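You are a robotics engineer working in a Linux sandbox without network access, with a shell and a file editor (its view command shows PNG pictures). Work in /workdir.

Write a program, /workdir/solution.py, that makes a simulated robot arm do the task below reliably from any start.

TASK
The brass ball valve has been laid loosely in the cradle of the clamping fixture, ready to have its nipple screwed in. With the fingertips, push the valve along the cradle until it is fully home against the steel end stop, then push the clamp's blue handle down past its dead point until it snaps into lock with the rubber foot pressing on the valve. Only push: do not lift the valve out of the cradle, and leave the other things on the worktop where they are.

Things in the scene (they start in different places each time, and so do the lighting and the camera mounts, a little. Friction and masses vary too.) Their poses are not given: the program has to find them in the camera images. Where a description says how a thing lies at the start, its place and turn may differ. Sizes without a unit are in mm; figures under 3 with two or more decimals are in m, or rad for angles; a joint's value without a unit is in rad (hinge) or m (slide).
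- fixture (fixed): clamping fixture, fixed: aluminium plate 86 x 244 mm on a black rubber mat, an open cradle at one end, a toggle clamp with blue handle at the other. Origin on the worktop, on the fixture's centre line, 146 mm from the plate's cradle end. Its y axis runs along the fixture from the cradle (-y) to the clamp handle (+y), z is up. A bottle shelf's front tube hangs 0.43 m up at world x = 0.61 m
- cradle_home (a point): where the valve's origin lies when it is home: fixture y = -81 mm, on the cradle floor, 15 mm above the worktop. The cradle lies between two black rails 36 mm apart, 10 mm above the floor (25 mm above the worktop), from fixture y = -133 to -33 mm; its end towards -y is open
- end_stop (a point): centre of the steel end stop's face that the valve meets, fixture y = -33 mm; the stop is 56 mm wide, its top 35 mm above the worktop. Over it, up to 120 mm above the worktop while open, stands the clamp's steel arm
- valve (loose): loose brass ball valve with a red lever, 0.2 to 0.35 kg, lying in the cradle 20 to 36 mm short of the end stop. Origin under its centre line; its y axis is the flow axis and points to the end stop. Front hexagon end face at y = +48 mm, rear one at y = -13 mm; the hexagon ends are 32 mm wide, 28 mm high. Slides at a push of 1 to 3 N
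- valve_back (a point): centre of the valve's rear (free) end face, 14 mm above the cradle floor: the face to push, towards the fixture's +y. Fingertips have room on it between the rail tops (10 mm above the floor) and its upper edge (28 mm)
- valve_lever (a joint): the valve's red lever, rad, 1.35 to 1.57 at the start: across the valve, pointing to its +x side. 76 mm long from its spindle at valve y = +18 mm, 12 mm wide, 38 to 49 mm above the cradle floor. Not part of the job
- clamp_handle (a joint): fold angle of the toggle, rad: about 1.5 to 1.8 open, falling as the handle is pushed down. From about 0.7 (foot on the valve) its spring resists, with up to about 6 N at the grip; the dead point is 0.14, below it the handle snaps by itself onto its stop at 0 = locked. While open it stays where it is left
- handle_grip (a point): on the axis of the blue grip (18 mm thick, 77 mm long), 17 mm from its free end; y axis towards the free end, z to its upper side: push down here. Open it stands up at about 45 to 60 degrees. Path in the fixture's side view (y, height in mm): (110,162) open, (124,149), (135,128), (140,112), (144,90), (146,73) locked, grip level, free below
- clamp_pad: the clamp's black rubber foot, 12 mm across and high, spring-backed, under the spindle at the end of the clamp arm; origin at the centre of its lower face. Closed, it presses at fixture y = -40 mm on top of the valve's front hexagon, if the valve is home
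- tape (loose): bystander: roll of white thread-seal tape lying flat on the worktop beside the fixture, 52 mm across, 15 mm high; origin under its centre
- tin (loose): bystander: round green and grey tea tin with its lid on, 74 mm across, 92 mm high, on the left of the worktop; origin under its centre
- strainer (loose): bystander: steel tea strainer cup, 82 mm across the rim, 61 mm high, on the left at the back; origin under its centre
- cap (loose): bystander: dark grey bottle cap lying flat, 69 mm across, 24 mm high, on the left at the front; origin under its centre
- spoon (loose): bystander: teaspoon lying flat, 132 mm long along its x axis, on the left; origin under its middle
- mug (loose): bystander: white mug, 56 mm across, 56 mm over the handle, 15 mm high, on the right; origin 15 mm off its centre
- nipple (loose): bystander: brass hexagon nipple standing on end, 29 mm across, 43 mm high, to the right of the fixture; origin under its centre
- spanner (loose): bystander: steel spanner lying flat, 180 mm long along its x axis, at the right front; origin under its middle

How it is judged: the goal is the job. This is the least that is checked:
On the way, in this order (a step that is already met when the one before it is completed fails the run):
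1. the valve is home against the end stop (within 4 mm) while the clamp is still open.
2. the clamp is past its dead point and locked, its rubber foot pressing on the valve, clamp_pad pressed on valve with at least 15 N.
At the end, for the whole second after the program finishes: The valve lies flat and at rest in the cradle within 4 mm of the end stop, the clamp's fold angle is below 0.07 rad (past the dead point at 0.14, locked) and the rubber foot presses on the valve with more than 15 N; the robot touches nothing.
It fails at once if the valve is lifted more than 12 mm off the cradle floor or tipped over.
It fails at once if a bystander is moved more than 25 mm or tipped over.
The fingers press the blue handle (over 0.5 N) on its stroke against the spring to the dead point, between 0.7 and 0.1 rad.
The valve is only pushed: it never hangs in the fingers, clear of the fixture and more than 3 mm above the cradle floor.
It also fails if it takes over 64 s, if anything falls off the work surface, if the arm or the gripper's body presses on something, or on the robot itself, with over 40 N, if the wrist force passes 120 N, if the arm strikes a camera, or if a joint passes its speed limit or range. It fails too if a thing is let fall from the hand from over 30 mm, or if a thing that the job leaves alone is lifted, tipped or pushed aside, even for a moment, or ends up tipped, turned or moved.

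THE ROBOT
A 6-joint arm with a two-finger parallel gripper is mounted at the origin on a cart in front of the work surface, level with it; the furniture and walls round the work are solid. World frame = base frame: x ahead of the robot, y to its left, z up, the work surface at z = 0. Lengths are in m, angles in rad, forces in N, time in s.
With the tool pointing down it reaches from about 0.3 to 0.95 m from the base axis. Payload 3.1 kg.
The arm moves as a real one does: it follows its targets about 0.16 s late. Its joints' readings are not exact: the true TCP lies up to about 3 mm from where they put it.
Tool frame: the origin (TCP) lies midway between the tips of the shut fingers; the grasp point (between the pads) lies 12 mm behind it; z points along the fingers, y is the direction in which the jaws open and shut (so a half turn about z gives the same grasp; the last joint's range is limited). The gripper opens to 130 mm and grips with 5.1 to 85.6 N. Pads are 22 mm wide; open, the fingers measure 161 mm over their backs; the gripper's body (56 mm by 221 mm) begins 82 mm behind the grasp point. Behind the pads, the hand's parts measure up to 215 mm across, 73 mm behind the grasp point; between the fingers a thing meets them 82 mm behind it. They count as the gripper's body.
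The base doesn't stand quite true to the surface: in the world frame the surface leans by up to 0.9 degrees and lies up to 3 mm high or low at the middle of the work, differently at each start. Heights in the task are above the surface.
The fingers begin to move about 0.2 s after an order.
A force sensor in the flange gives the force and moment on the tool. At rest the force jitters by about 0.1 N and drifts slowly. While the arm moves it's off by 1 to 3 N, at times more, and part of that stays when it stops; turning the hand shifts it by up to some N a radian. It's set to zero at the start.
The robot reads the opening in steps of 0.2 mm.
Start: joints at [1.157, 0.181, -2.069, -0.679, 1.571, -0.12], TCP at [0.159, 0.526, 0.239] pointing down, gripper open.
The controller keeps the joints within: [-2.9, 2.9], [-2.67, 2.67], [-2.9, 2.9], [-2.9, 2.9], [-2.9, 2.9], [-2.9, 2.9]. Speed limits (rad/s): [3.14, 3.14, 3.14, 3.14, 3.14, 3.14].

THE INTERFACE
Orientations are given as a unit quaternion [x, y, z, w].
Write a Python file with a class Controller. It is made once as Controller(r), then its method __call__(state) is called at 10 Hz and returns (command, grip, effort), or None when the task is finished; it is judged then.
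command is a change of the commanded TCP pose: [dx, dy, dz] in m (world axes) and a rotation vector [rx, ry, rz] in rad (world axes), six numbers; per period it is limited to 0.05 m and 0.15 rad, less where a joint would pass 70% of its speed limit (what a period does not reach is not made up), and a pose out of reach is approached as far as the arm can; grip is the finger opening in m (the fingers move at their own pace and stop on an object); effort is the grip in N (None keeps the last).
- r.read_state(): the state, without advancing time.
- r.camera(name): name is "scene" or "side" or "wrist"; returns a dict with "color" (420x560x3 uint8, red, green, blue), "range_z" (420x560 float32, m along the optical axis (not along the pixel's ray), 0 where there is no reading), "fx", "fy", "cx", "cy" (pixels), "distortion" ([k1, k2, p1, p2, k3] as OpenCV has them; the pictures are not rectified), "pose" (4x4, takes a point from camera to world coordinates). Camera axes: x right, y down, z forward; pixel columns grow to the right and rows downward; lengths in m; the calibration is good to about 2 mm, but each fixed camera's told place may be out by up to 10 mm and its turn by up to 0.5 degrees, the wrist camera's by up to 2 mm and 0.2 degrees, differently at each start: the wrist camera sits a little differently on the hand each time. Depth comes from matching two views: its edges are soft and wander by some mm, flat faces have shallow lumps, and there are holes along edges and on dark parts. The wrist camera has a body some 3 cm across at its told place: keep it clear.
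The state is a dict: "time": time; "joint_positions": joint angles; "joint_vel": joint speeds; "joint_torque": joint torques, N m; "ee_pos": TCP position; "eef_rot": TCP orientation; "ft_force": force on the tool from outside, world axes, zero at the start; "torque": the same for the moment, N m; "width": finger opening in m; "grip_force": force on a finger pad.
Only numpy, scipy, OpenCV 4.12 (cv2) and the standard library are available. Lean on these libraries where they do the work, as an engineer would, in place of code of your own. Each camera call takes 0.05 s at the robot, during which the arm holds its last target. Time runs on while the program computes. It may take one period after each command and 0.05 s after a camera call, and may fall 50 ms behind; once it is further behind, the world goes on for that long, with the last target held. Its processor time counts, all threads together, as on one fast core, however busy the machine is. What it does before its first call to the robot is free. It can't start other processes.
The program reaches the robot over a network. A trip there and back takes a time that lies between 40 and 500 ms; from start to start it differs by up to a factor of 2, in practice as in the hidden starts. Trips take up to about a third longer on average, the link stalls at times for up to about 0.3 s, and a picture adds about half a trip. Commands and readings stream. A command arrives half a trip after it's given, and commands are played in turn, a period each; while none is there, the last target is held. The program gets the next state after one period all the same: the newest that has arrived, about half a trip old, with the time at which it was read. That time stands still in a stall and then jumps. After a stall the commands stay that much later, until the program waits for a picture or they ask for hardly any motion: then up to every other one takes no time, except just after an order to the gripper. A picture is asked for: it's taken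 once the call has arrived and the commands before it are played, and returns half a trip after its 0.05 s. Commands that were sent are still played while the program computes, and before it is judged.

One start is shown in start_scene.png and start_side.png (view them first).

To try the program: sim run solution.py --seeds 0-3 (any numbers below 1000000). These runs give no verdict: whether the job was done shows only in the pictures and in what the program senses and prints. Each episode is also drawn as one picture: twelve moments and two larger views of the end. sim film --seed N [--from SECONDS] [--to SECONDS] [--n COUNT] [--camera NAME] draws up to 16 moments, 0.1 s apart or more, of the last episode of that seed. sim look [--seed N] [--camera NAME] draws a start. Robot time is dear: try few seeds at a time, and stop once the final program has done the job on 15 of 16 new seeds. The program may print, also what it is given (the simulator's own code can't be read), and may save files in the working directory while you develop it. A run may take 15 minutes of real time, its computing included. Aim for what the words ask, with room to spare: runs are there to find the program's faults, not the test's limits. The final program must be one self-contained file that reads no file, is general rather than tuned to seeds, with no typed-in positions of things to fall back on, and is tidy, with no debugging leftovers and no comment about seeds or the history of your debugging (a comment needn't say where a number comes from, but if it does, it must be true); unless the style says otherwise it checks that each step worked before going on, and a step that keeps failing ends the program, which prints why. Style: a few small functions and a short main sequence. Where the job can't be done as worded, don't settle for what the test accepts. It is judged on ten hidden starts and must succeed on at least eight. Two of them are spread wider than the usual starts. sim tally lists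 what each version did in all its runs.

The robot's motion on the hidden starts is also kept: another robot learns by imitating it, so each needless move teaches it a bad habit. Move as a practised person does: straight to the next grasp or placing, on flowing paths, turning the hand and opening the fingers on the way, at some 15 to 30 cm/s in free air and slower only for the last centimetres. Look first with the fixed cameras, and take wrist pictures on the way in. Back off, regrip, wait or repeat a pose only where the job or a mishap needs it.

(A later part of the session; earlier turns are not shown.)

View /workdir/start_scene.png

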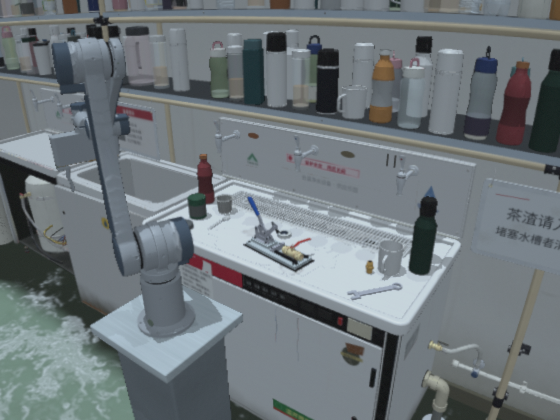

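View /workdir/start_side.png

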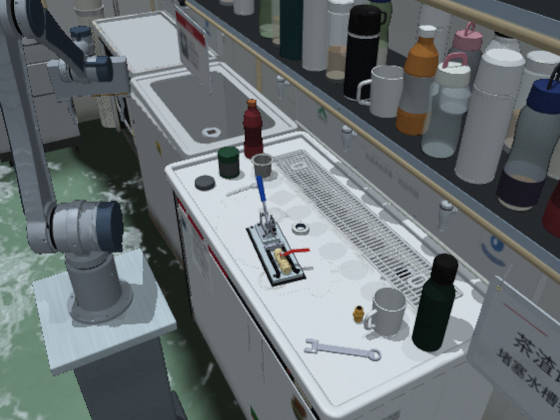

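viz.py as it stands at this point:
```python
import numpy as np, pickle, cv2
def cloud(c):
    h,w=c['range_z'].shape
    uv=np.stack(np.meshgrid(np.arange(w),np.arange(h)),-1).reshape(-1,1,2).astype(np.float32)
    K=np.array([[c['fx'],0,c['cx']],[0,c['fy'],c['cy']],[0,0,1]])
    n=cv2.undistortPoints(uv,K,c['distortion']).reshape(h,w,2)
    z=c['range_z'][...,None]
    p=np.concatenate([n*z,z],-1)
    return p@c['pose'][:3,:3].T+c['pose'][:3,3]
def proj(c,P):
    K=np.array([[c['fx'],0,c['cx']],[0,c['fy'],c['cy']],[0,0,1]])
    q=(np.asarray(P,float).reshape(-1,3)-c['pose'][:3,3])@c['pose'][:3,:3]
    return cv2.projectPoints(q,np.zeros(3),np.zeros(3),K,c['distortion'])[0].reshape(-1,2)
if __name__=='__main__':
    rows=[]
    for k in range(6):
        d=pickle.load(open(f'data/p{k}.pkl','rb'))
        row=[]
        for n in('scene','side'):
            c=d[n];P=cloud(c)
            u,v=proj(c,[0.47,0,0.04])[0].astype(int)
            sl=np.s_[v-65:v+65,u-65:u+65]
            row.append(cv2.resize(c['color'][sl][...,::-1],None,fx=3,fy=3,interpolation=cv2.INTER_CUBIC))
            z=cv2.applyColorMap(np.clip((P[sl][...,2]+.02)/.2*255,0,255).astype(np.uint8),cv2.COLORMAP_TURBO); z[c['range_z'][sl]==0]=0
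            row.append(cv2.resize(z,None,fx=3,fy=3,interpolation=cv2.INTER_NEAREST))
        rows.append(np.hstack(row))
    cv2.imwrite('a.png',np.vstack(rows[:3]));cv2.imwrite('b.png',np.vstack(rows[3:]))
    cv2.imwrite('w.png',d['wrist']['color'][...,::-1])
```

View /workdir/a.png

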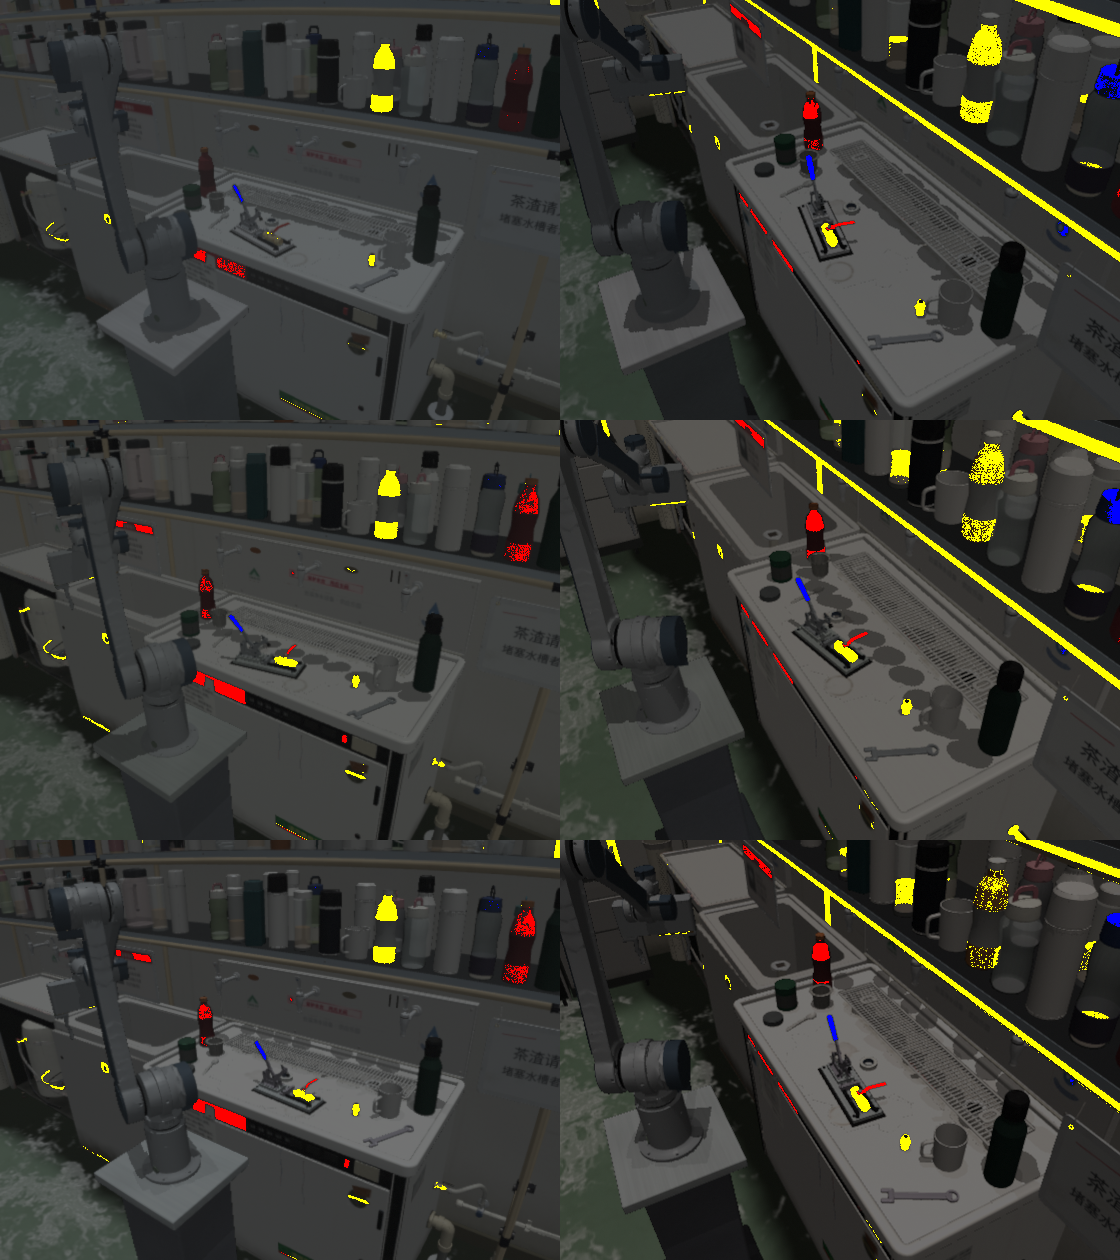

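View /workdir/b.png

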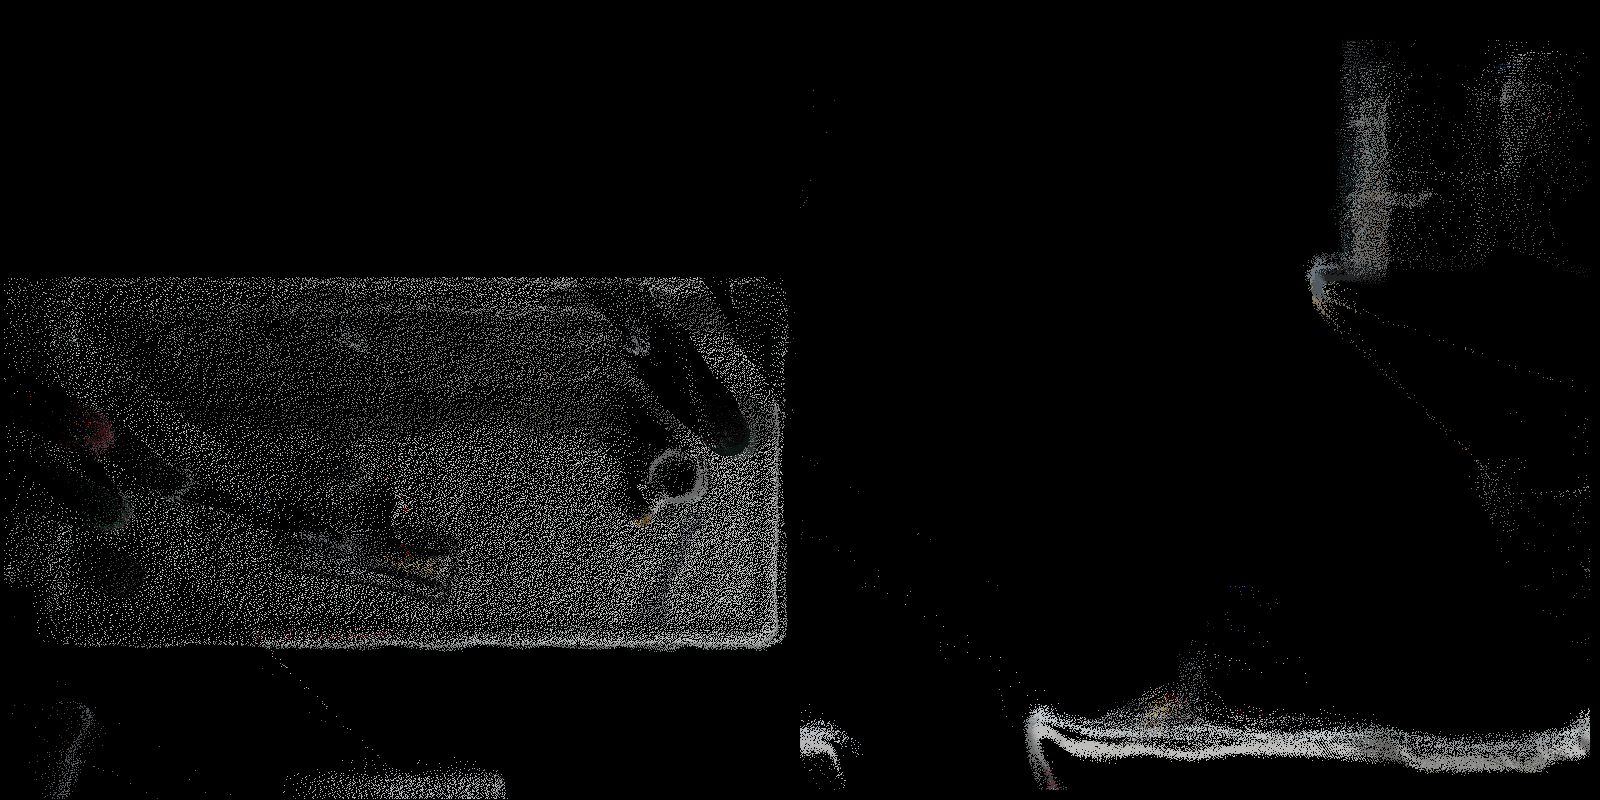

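```bash
cd /workdir; cat > common.py <<'E'
import cv2, numpy as np
from scipy.spatial.transform import Rotation as Rot
def intr(c): return np.array([[c['fx'],0,c['cx']],[0,c['fy'],c['cy']],[0,0,1]])
def rays(c,px):
    n=cv2.undistortPoints(np.asarray(px,float).reshape(-1,1,2),intr(c),c['distortion']).reshape(-1,2)
    return np.c_[n,np.ones(len(n))]@c['pose'][:3,:3].T
def on_plane(c,px,z):
    d=rays(c,px);e=c['pose'][:3,3]
    return e+d*((z-e[2])/d[:,2:])
def masks(c):
    r,g,b=cv2.split(cv2.blur(c['color'],(2,2),anchor=(0,0)).astype(np.float32)) if 0 else cv2.split(c['color'].astype(np.float32))
    return dict(blue=(b>1.35*r+8)&(b>1.2*g+4), red=(r>1.35*g+5)&(r>1.35*b+5)&(g<1.3*b+5), brass=(r>1.15*b+8)&(g>1.1*b+5)&(r>g))
def blobs(c,m,z,amin,amax):
    n,lab,st,cen=cv2.connectedComponentsWithStats(cv2.morphologyEx(m.astype(np.uint8),cv2.MORPH_CLOSE,np.ones((3,3),np.uint8)))
    out=[]
    for i in range(1,n):
        if st[i,4]<12: continue
        p=on_plane(c,cen[i],z)[0]
        dist=(p-c['pose'][:3,3])@c['pose'][:3,2]
        a=st[i,4]*(dist/c['fx'])**2*1e6
        if dist>0 and amin<a<amax and .3<p[0]<.8 and abs(p[1])<.5: out.append((p,a))
    return out
def coarse(c):
    m=masks(c)
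    return blobs(c,m['blue'],.145,300,4000),blobs(c,m['brass'],.032,300,6000),blobs(c,m['red'],.06,100,3000)
E
cat > t2.py <<'E'
from common import *
import pickle
for k in range(6):
    d=pickle.load(open(f'data/p{k}.pkl','rb'))
    for n in('scene','side'):
        print(k,n,*[[(tuple(np.round(p[:2],3).tolist()),int(a)) for p,a in L] for L in coarse(d[n])],sep=' | ')
E
python t2.py
```

```text
0 | scene | [((0.52, 0.166), 1074)] | [((0.47, -0.022), 1598), ((0.513, -0.381), 686)] | [((0.511, -0.03), 307)]
0 | side | [((0.498, 0.163), 1284)] | [((0.454, -0.026), 1844), ((0.514, -0.379), 849)] | [((0.486, -0.031), 727)]
1 | scene | [((0.519, 0.171), 983)] | [((0.476, -0.019), 1832), ((0.532, -0.324), 842)] | [((0.518, -0.03), 375)]
1 | side | [((0.527, 0.18), 1233)] | [((0.49, -0.017), 1847), ((0.56, -0.321), 883)] | [((0.313, 0.248), 293), ((0.312, 0.119), 556), ((0.521, -0.024), 753), ((0.312, -0.053), 570)]
2 | scene | [((0.466, 0.136), 1072)] | [((0.499, -0.053), 2365), ((0.524, -0.315), 892)] | [((0.534, -0.05), 449)]
2 | side | [((0.461, 0.12), 1127)] | [((0.496, -0.069), 2239), ((0.529, -0.328), 894)] | [((0.307, 0.219), 340), ((0.307, 0.094), 636), ((0.532, -0.065), 822), ((0.306, -0.074), 607)]
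3 | scene | [((0.431, 0.143), 967)] | [((0.438, -0.05), 1798), ((0.532, -0.368), 715)] | [((0.48, -0.046), 376)]
3 | side | [((0.443, 0.131), 1111)] | [((0.451, -0.061), 1986), ((0.549, -0.376), 658)] | [((0.302, 0.205), 371), ((0.302, 0.087), 661), ((0.483, -0.059), 722), ((0.302, -0.082), 709)]
4 | scene | [((0.493, 0.164), 1002)] | [((0.455, -0.027), 1714), ((0.495, -0.314), 703)] | [((0.497, -0.032), 349)]
4 | side | [((0.495, 0.161), 1144)] | [((0.455, -0.037), 1793), ((0.503, -0.322), 841)] | [((0.641, 0.444), 1328), ((0.488, -0.04), 739)]
5 | scene | [((0.494, 0.051), 1032)] | [((0.474, -0.138), 1977), ((0.486, -0.327), 751)] | [((0.511, -0.141), 425)]
5 | side | [((0.5, 0.065), 1088)] | [((0.482, -0.133), 2018), ((0.504, -0.323), 888)] | [((0.302, 0.237), 282), ((0.302, 0.109), 569), ((0.302, -0.061), 573), ((0.516, -0.134), 778)]
```

```bash
cd /workdir; cat common.py > probe2.py; cat >> probe2.py <<'E'
import pickle,os
def find(c):
    B,V,R=coarse(c)
    for b,_ in B:
        for v,_ in V:
            if .15<np.linalg.norm((b-v)[:2])<.24 and any(np.linalg.norm((r-v)[:2])<.07 for r,_ in R): return np.array([v,b])
class Controller:
    def __init__(s,r): s.r=r;s.g=s.main();s.log=[];s.grip=0.
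    def __call__(s,st):
        s.st=st;s.log.append((st,getattr(s,'p',None)));return next(s.g,None)
    def move(s,p,R,T):
        p0,R0=s.p,s.R;rv=(R*R0.inv()).as_rotvec();n=int(T*10);a=0
        for i in range(1,n+1):
            t=i/n;b=t*t*(3-2*t);s.p=p0+(p-p0)*b
            yield np.r_[(p-p0)*(b-a),rv*(b-a)],s.grip,20;a=b
        s.R=R
    def hold(s,n):
        for i in range(n): yield np.zeros(6),s.grip,20
    def main(s):
        s.p=s.st['ee_pos'].copy();s.R=Rot.from_quat(s.st['eef_rot'])
        f=[s.r.camera(n) for n in('scene','side')]
        v,b=np.mean([find(c) for c in f],0);y=(b-v)*[1,1,0];y/=np.linalg.norm(y);x=np.cross(y,[0,0,1])
        R=Rot.from_matrix(np.c_[y,x,[0,0,-1]]);o=v*[1,1,0]+.091*y
        pics=[]
        yield from s.move(o-.05*y+[0,0,.215],R,3.2)
        pics.append(s.r.camera('wrist'));yield from s.hold(6)
        pics.append(s.r.camera('wrist'));print(s.p-s.st['ee_pos'],s.st['joint_positions'])
        pics.append(s.r.camera('scene'));pics.append(s.r.camera('side'))
        yield from s.move(o-.13*y+[0,0,.13],R,1.2);yield from s.hold(4)
        pics.append(s.r.camera('wrist'))
        yield from s.move(o-.165*y+[0,0,.07],R,1.);yield from s.hold(6)
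        pics.append(s.r.camera('wrist'));print(s.p-s.st['ee_pos'])
        k=len([n for n in os.listdir('data') if n[0]=='q'])
        pickle.dump(dict(f=f,pics=pics,o=o,y=y,log=s.log),open(f'data/q{k}.pkl','wb'))
E
sim run probe2.py --seeds 0-2; ls pics; python - <<'E'
import pickle,cv2,numpy as np
from viz import *
rows=[]
for k in range(3):
    d=pickle.load(open(f'data/q{k}.pkl','rb'))
    rows.append(np.hstack([d['pics'][i]['color'][...,::-1] for i in (1,4,5)]))
cv2.imwrite('a.png',np.vstack(rows))
E
```

View /workdir/a.png

```text
seed 0: ran (11.07 s)
  peaks (forces smoothed over 0.04 s; joint_speed as a share of its limit): {'wrist_N': 1.25, 'joint_speed': 0.22}
  printed:
    [-0.00109821 -0.00211281 -0.00052639] [-0.10532518  0.07158811 -2.29471879 -0.798572    1.57784084 -1.4350722 ]
    [-9.75485428e-04 -1.62005618e-05 -6.83830370e-04]
seed 1: ran (10.3 s)
  peaks (forces smoothed over 0.04 s; joint_speed as a share of its limit): {'wrist_N': 1.19, 'joint_speed': 0.3}
  printed:
    [-0.00102183 -0.00040155 -0.00066322] [-0.17771684  0.10780495 -2.2515375  -0.79137895  1.57386305 -1.92648295]
    [-7.86928103e-04 -7.17368677e-05 -6.34431065e-04]
seed 2: ran (10.39 s)
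  peaks (forces smoothed over 0.04 s; joint_speed as a share of its limit): {'wrist_N': 1.05, 'joint_speed': 0.23}
  printed:
    [-0.00092042 -0.00216552 -0.00067166] [-0.08917415  0.10945749 -2.25002877 -0.79216752  1.57783866 -1.45643807]
    [-0.00082405 -0.00055488 -0.00064744]
seed 0 drawn, picture: /workdir/pics/film_9_0.png
seed 1 drawn, picture: /workdir/pics/film_9_1.png
seed 2 drawn, picture: /workdir/pics/film_9_2.png
3 run
film_9_0.png
film_9_1.png
film_9_2.png
```

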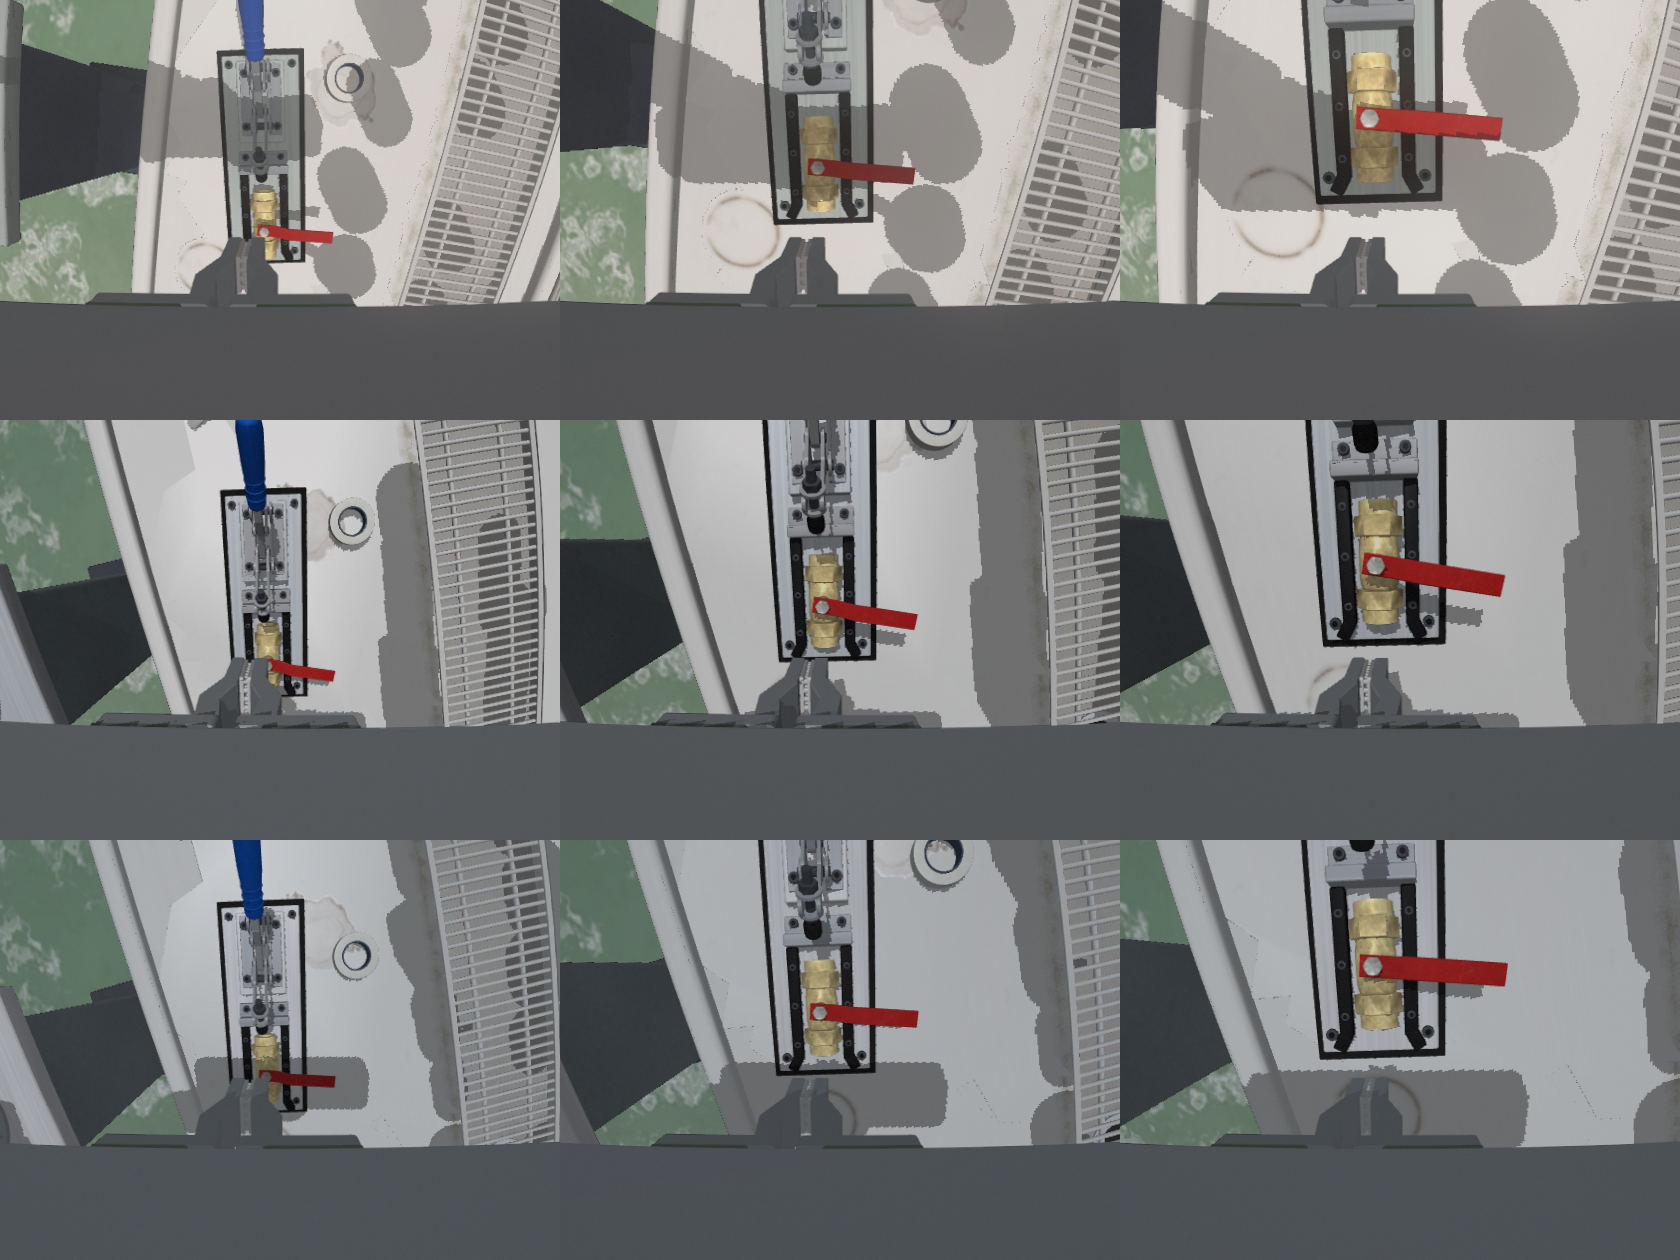

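```bash
cd /workdir; cat > t3.py <<'E'
from viz import *
np.set_printoptions(precision=4,suppress=True)
def ortho(c,o,y,z,s=4):
    x=np.cross(y,[0,0,1]);X,Y=np.meshgrid(np.arange(-70,70,1/s),np.arange(130,-180,-1/s))
    P=o+X[...,None]*x/1e3+Y[...,None]*y/1e3+[0,0,z]
    uv=proj(c,P).reshape(*X.shape,2).astype(np.float32)
    im=cv2.remap(np.ascontiguousarray(c['color'][...,::-1]),uv[...,0],uv[...,1],cv2.INTER_CUBIC)
    for t in range(-170,130,10):
        cv2.line(im,(0,(130-t)*s),(14,(130-t)*s),(0,0,255));cv2.putText(im,str(t),(16,(130-t)*s+4),0,.4,(255,0,0))
    for t in range(-60,70,10): cv2.line(im,((t+70)*s,1225),((t+70)*s,1240),(0,0,255))
    return im
if __name__=='__main__':
  for k in range(3):
    d=pickle.load(open(f'data/q{k}.pkl','rb'))
    for i in (0,1,4,5):
        c=d['pics'][i];P=cloud(c);x=np.cross(d['y'],[0,0,1]);q=np.stack([(P-d['o'])@x,(P-d['o'])@d['y'],P[...,2]],-1)
        m=(c['range_z']>0)&(abs(q[...,2])<.012)&(abs(q[...,0])>.065)&(abs(q[...,0])<.1)&(abs(q[...,1]+.03)<.17)&(P[...,0]>.38)
        A=np.c_[q[m][:,:2],np.ones(m.sum())];w=np.linalg.lstsq(A,q[m][:,2])[0]
        print(k,i,w,np.std(A@w-q[m][:,2]),c['pose'][:3,3])
    print([(round(s['time'],2),round(s['width'],3)) for s,_ in d['log'][:25]])
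  d=pickle.load(open(f'data/q2.pkl','rb'))
  cv2.imwrite('a.png',np.hstack([ortho(d['pics'][1],d['o'],d['y'],0.003),ortho(d['pics'][4],d['o'],d['y'],.035),ortho(d['pics'][5],d['o'],d['y'],.035)]))
  zs=[]
  for i in (1,4,5):
    c=d['pics'][i];z=cv2.applyColorMap(np.clip((cloud(c)[...,2]+.01)/.08*255,0,255).astype(np.uint8),cv2.COLORMAP_TURBO);z[c['range_z']==0]=0;zs.append(z)
  cv2.imwrite('b.png',np.hstack(zs))
E
python t3.py
```

View /workdir/a.png

View /workdir/b.png

View /workdir/pics/film_9_1.png

```text
0 0 [-0.004   0.0014  0.0029] 0.0012458183120544722 [0.492  0.0559 0.3943]
0 1 [-0.0038  0.001   0.0029] 0.0012721834049759968 [0.4954 0.0522 0.3943]
0 4 [-0.005  -0.001   0.0023] 0.0008638350553625823 [ 0.5095 -0.0265  0.3093]
0 5 [-0.0049 -0.0013  0.0021] 0.0008277434908655101 [ 0.5156 -0.0612  0.2492]
[(0.0, 0.13), (0.53, 0.13), (0.63, 0.13), (0.72, 0.13), (0.82, 0.116), (0.91, 0.093), (1.02, 0.061), (1.12, 0.029), (1.21, 0.007), (1.32, 0.001), (1.43, 0.0), (1.52, 0.0), (1.62, 0.0), (1.73, 0.0), (1.82, 0.0), (1.93, 0.0), (2.02, 0.0), (2.12, 0.0), (2.23, 0.0), (2.33, 0.0), (2.42, 0.0), (2.52, 0.0), (2.61, 0.0), (2.73, 0.0), (2.83, 0.0)]
1 0 [0.0104 0.0126 0.003 ] 0.0010940175148167752 [0.52   0.0919 0.3942]
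1 1 [0.0099 0.0119 0.003 ] 0.0011418994076359404 [0.5231 0.0886 0.3946]
1 4 [0.0107 0.0134 0.0028] 0.0009749635615747173 [0.5068 0.0107 0.3092]
1 5 [0.0106 0.013  0.0025] 0.0008268397006354518 [ 0.4997 -0.0243  0.2492]
[(0.0, 0.13), (0.57, 0.13), (0.68, 0.13), (0.77, 0.13), (0.86, 0.126), (0.97, 0.095), (1.07, 0.066), (1.18, 0.036), (1.27, 0.01), (1.36, 0.001), (1.48, 0.0), (1.57, 0.0), (1.68, 0.0), (1.77, 0.0), (1.85, 0.0), (1.97, 0.0), (2.08, 0.0), (2.17, 0.0), (2.27, 0.0), (2.38, 0.0), (2.48, 0.0), (2.56, 0.0), (2.67, 0.0), (2.77, 0.0), (2.87, 0.0)]
2 0 [0.0025 0.0089 0.0068] 0.0009235762279087111 [0.5036 0.0849 0.3942]
2 1 [0.0022 0.0089 0.0068] 0.000916956041598879 [0.5066 0.0814 0.3945]
2 4 [0.0036 0.0098 0.0066] 0.0008398231226335532 [0.4875 0.0037 0.3093]
2 5 [0.003  0.0088 0.0063] 0.000773184868380759 [ 0.4791 -0.0302  0.2493]
[(0.0, 0.13), (0.66, 0.13), (0.78, 0.13), (0.88, 0.13), (0.97, 0.13), (1.07, 0.11), (1.18, 0.078), (1.26, 0.056), (1.38, 0.021), (1.48, 0.002), (1.57, 0.0), (1.67, 0.0), (1.78, 0.0), (1.88, 0.0), (1.97, 0.0), (2.08, 0.0), (2.14, 0.0), (2.25, 0.0), (2.36, 0.0), (2.48, 0.0), (2.55, 0.0), (2.67, 0.0), (2.77, 0.0), (2.88, 0.0), (2.97, 0.0)]
```

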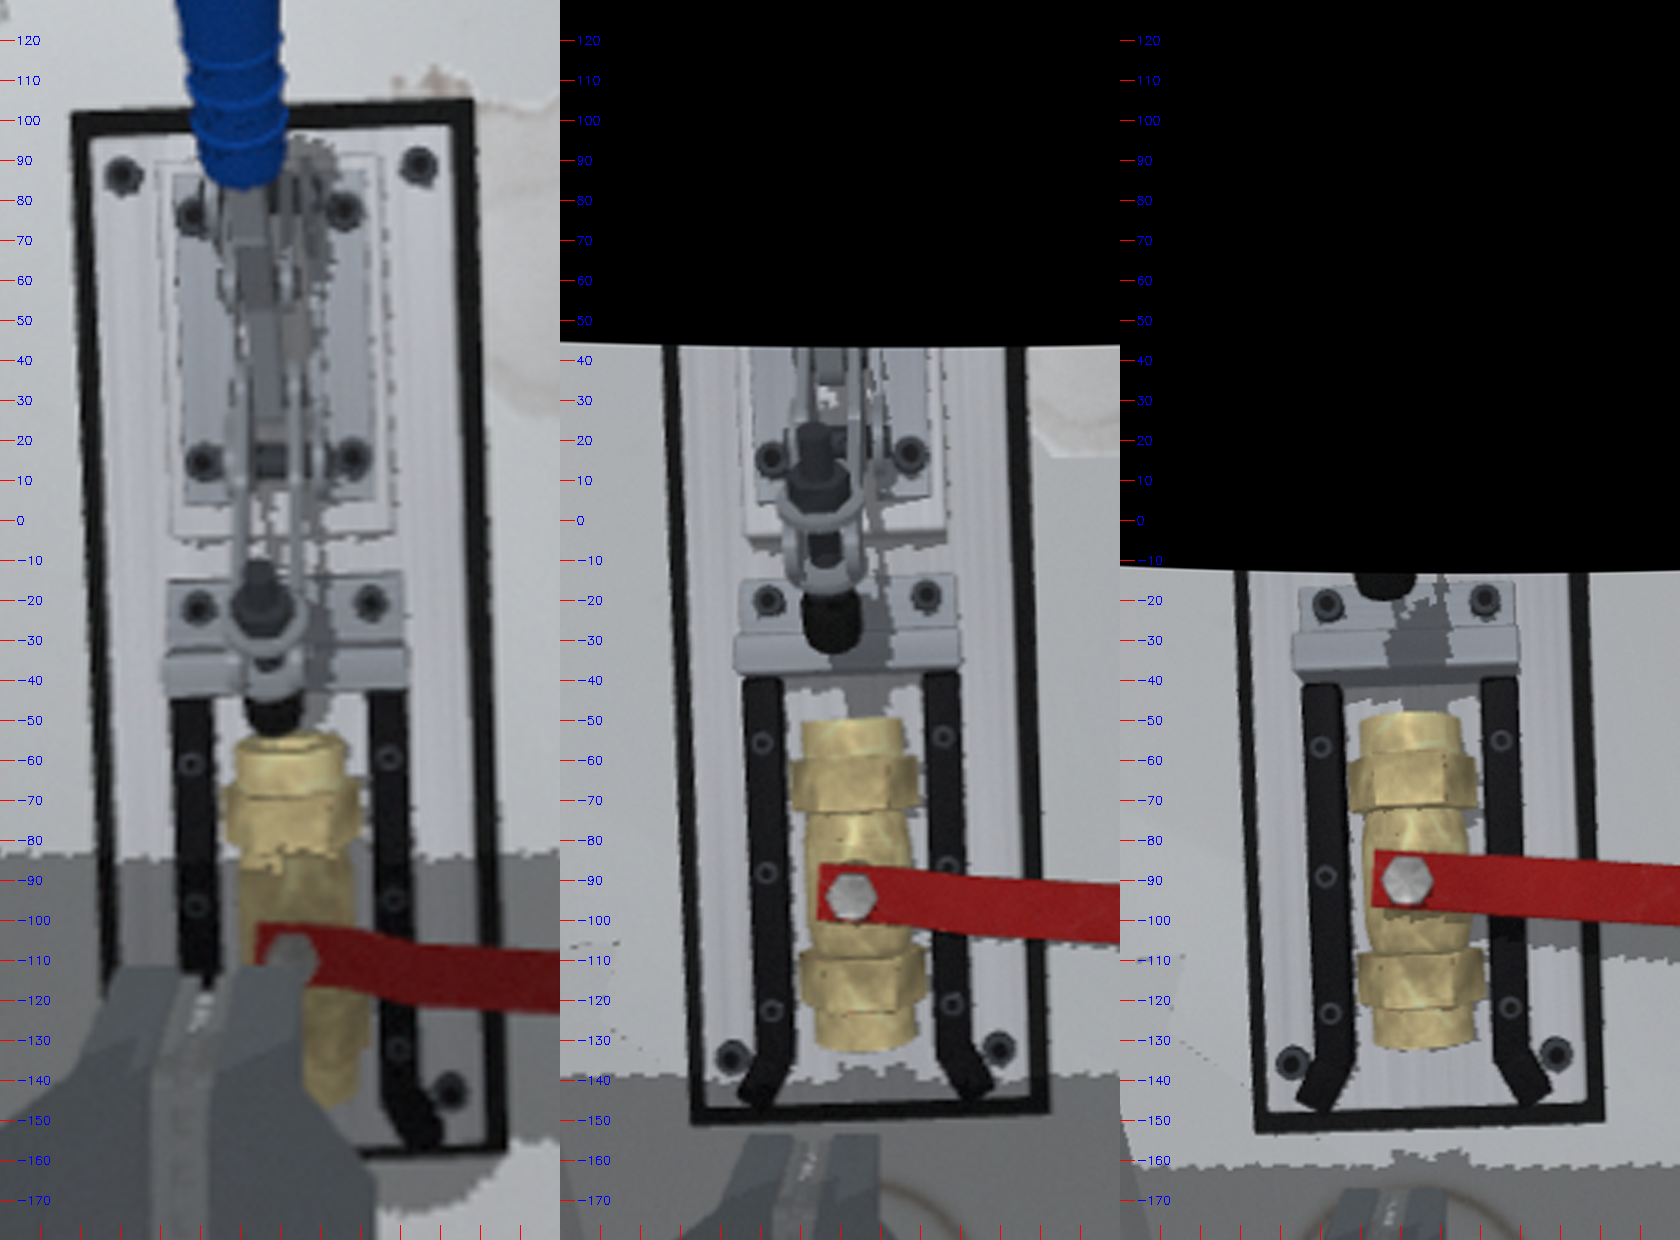

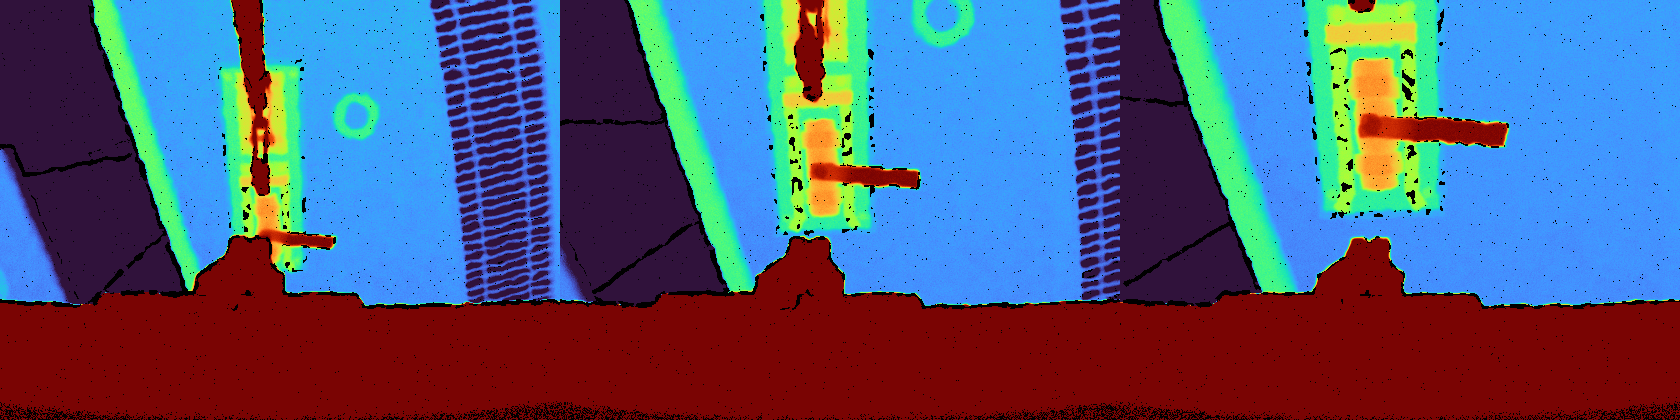

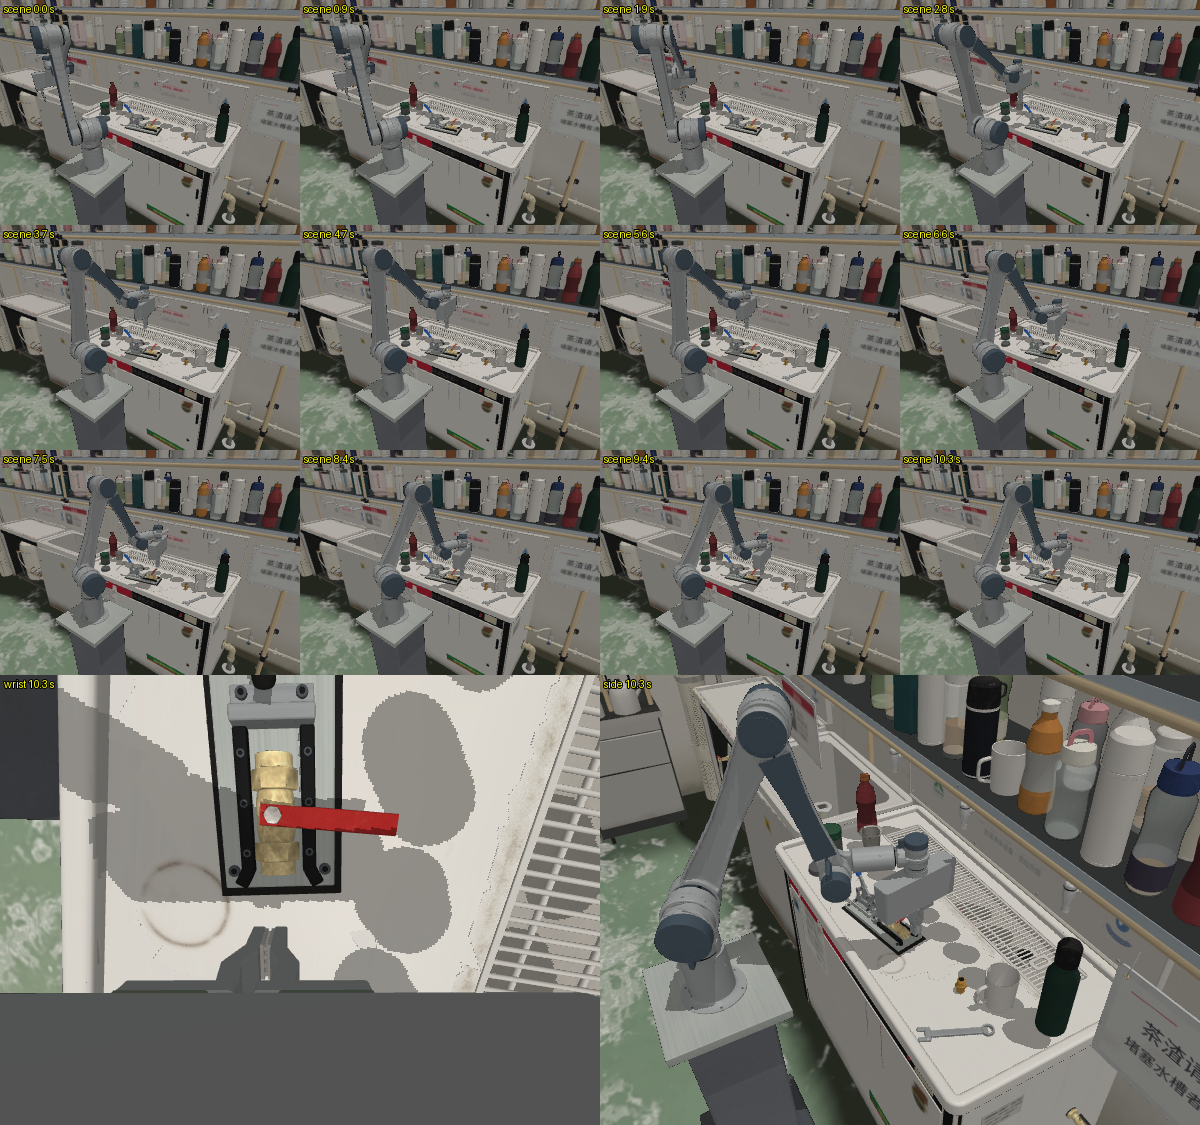

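```bash
cd /workdir; cat > t4.py <<'E'
from viz import *
d=pickle.load(open(f'data/q1.pkl','rb'))
tcp=d['o']-.05*d['y']+[0,0,.215];x=np.cross(d['y'],[0,0,1])
out=[]
for c in d['pics'][2:4]:
    u,v=proj(c,tcp+[0,0,.14])[0].astype(int)
    v=max(v,90)
    im=cv2.resize(c['color'][v-90:v+90,u-90:u+90,::-1],None,fx=4,fy=4,interpolation=cv2.INTER_CUBIC)
    f=lambda P:tuple(((proj(c,P)[0]-[u-90,v-90])*4+1.5).astype(int))
    for h in np.arange(0,.36,.05): cv2.circle(im,f(tcp+[0,0,h]),3,(0,0,255),-1)
    for h in (.094,.15,.2):
        for a in(-.11,.11): cv2.circle(im,f(tcp+a*x-.028*d['y']+[0,0,h]),3,(0,255,0),-1)
    out.append(im)
cv2.imwrite('a.png',np.hstack(out))
E
python t4.py
cat >> common.py <<'E'
from scipy.optimize import least_squares
from scipy.ndimage import map_coordinates
def project(c,P):
    q=(np.asarray(P,float).reshape(-1,3)-c['pose'][:3,3])@c['pose'][:3,:3]
    return cv2.projectPoints(q,np.zeros(3),np.zeros(3),intr(c),c['distortion'])[0].reshape(-1,2)
E
cat > t5.py <<'E'
from common import *
import pickle
from viz import cloud
for k in range(3):
    d=pickle.load(open(f'data/q{k}.pkl','rb'))
    for i in (0,1,4,5):
        c=d['pics'][i];P=cloud(c);y=d['y'];x=np.cross(y,[0,0,1]);q=np.stack([(P-d['o'])@x,(P-d['o'])@d['y'],P[...,2]],-1)
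        m=(c['range_z']>0)&(abs(q[...,2])<.012)&(abs(q[...,0])>.065)&(abs(q[...,0])<.1)&(abs(q[...,1]+.03)<.17)&(P[...,0]>.38)
        A=np.c_[q[m][:,:2],np.ones(m.sum())];w=np.linalg.lstsq(A,q[m][:,2])[0]
        X,Y=np.meshgrid(np.arange(-80,80,.25),np.arange(-180,130,.25));X=X/1e3;Y=Y/1e3
        W=d['o']+X[...,None]*x+Y[...,None]*y;W[...,2]=w[0]*X+w[1]*Y+w[2]+.002
        uv=project(c,W).reshape(*X.shape,2).astype(np.float32)
        g=cv2.remap(c['color'].max(2),uv[...,0],uv[...,1],cv2.INTER_LINEAR,borderValue=255)
        hand=cv2.remap(((P[...,2]>.07)).astype(np.uint8),uv[...,0],uv[...,1],cv2.INTER_NEAREST)
        dark=((g<62)&(cv2.dilate(hand,np.ones((21,21)))==0))
        r=cv2.minAreaRect(np.c_[X[dark],Y[dark]].astype(np.float32)*1e3)
        b=cv2.boxPoints(r);b=b[np.argsort(b[:,1])]
        print(k,i,np.round(r[1],1),round(r[2],2),b[:2].mean(0), np.percentile(g[dark],[10,50]))
E
python t5.py
```

View /workdir/a.png

```text
0 0 [ 98.5 234. ] 1.45 [   5.158905 -147.71431 ] [44. 54.]
0 1 [ 98.3 229.1] 1.54 [   5.245178 -147.72247 ] [44. 52.]
0 4 [ 98.9 185.7] 1.4 [   3.8870354 -148.86862  ] [41. 48.]
0 5 [ 98.9 127.7] 1.33 [   3.2163696 -149.317    ] [38. 51.]
1 0 [126.5 260.5] 1.39 [  21.781675 -165.94965 ] [20. 25.]
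1 1 [ 98.9 260.8] 1.68 [   8.594299 -166.42123 ] [20. 24.]
1 4 [ 99.2 224.1] 1.63 [   7.5122833 -167.59763  ] [17. 24.]
1 5 [ 99.5 165. ] 1.61 [   6.985878 -168.12363 ] [17. 28.]
2 0 [ 99.5 260.9] 1.92 [   7.103367 -158.3944  ] [15. 28.]
2 1 [ 99.4 260.3] 1.96 [   7.2130775 -157.86884  ] [17. 27.]
2 4 [ 99.4 214.6] 1.95 [   6.5482597 -159.5474   ] [19. 26.]
2 5 [ 99.4 154.4] 1.96 [   6.0890503 -159.46762  ] [22. 27.]
```

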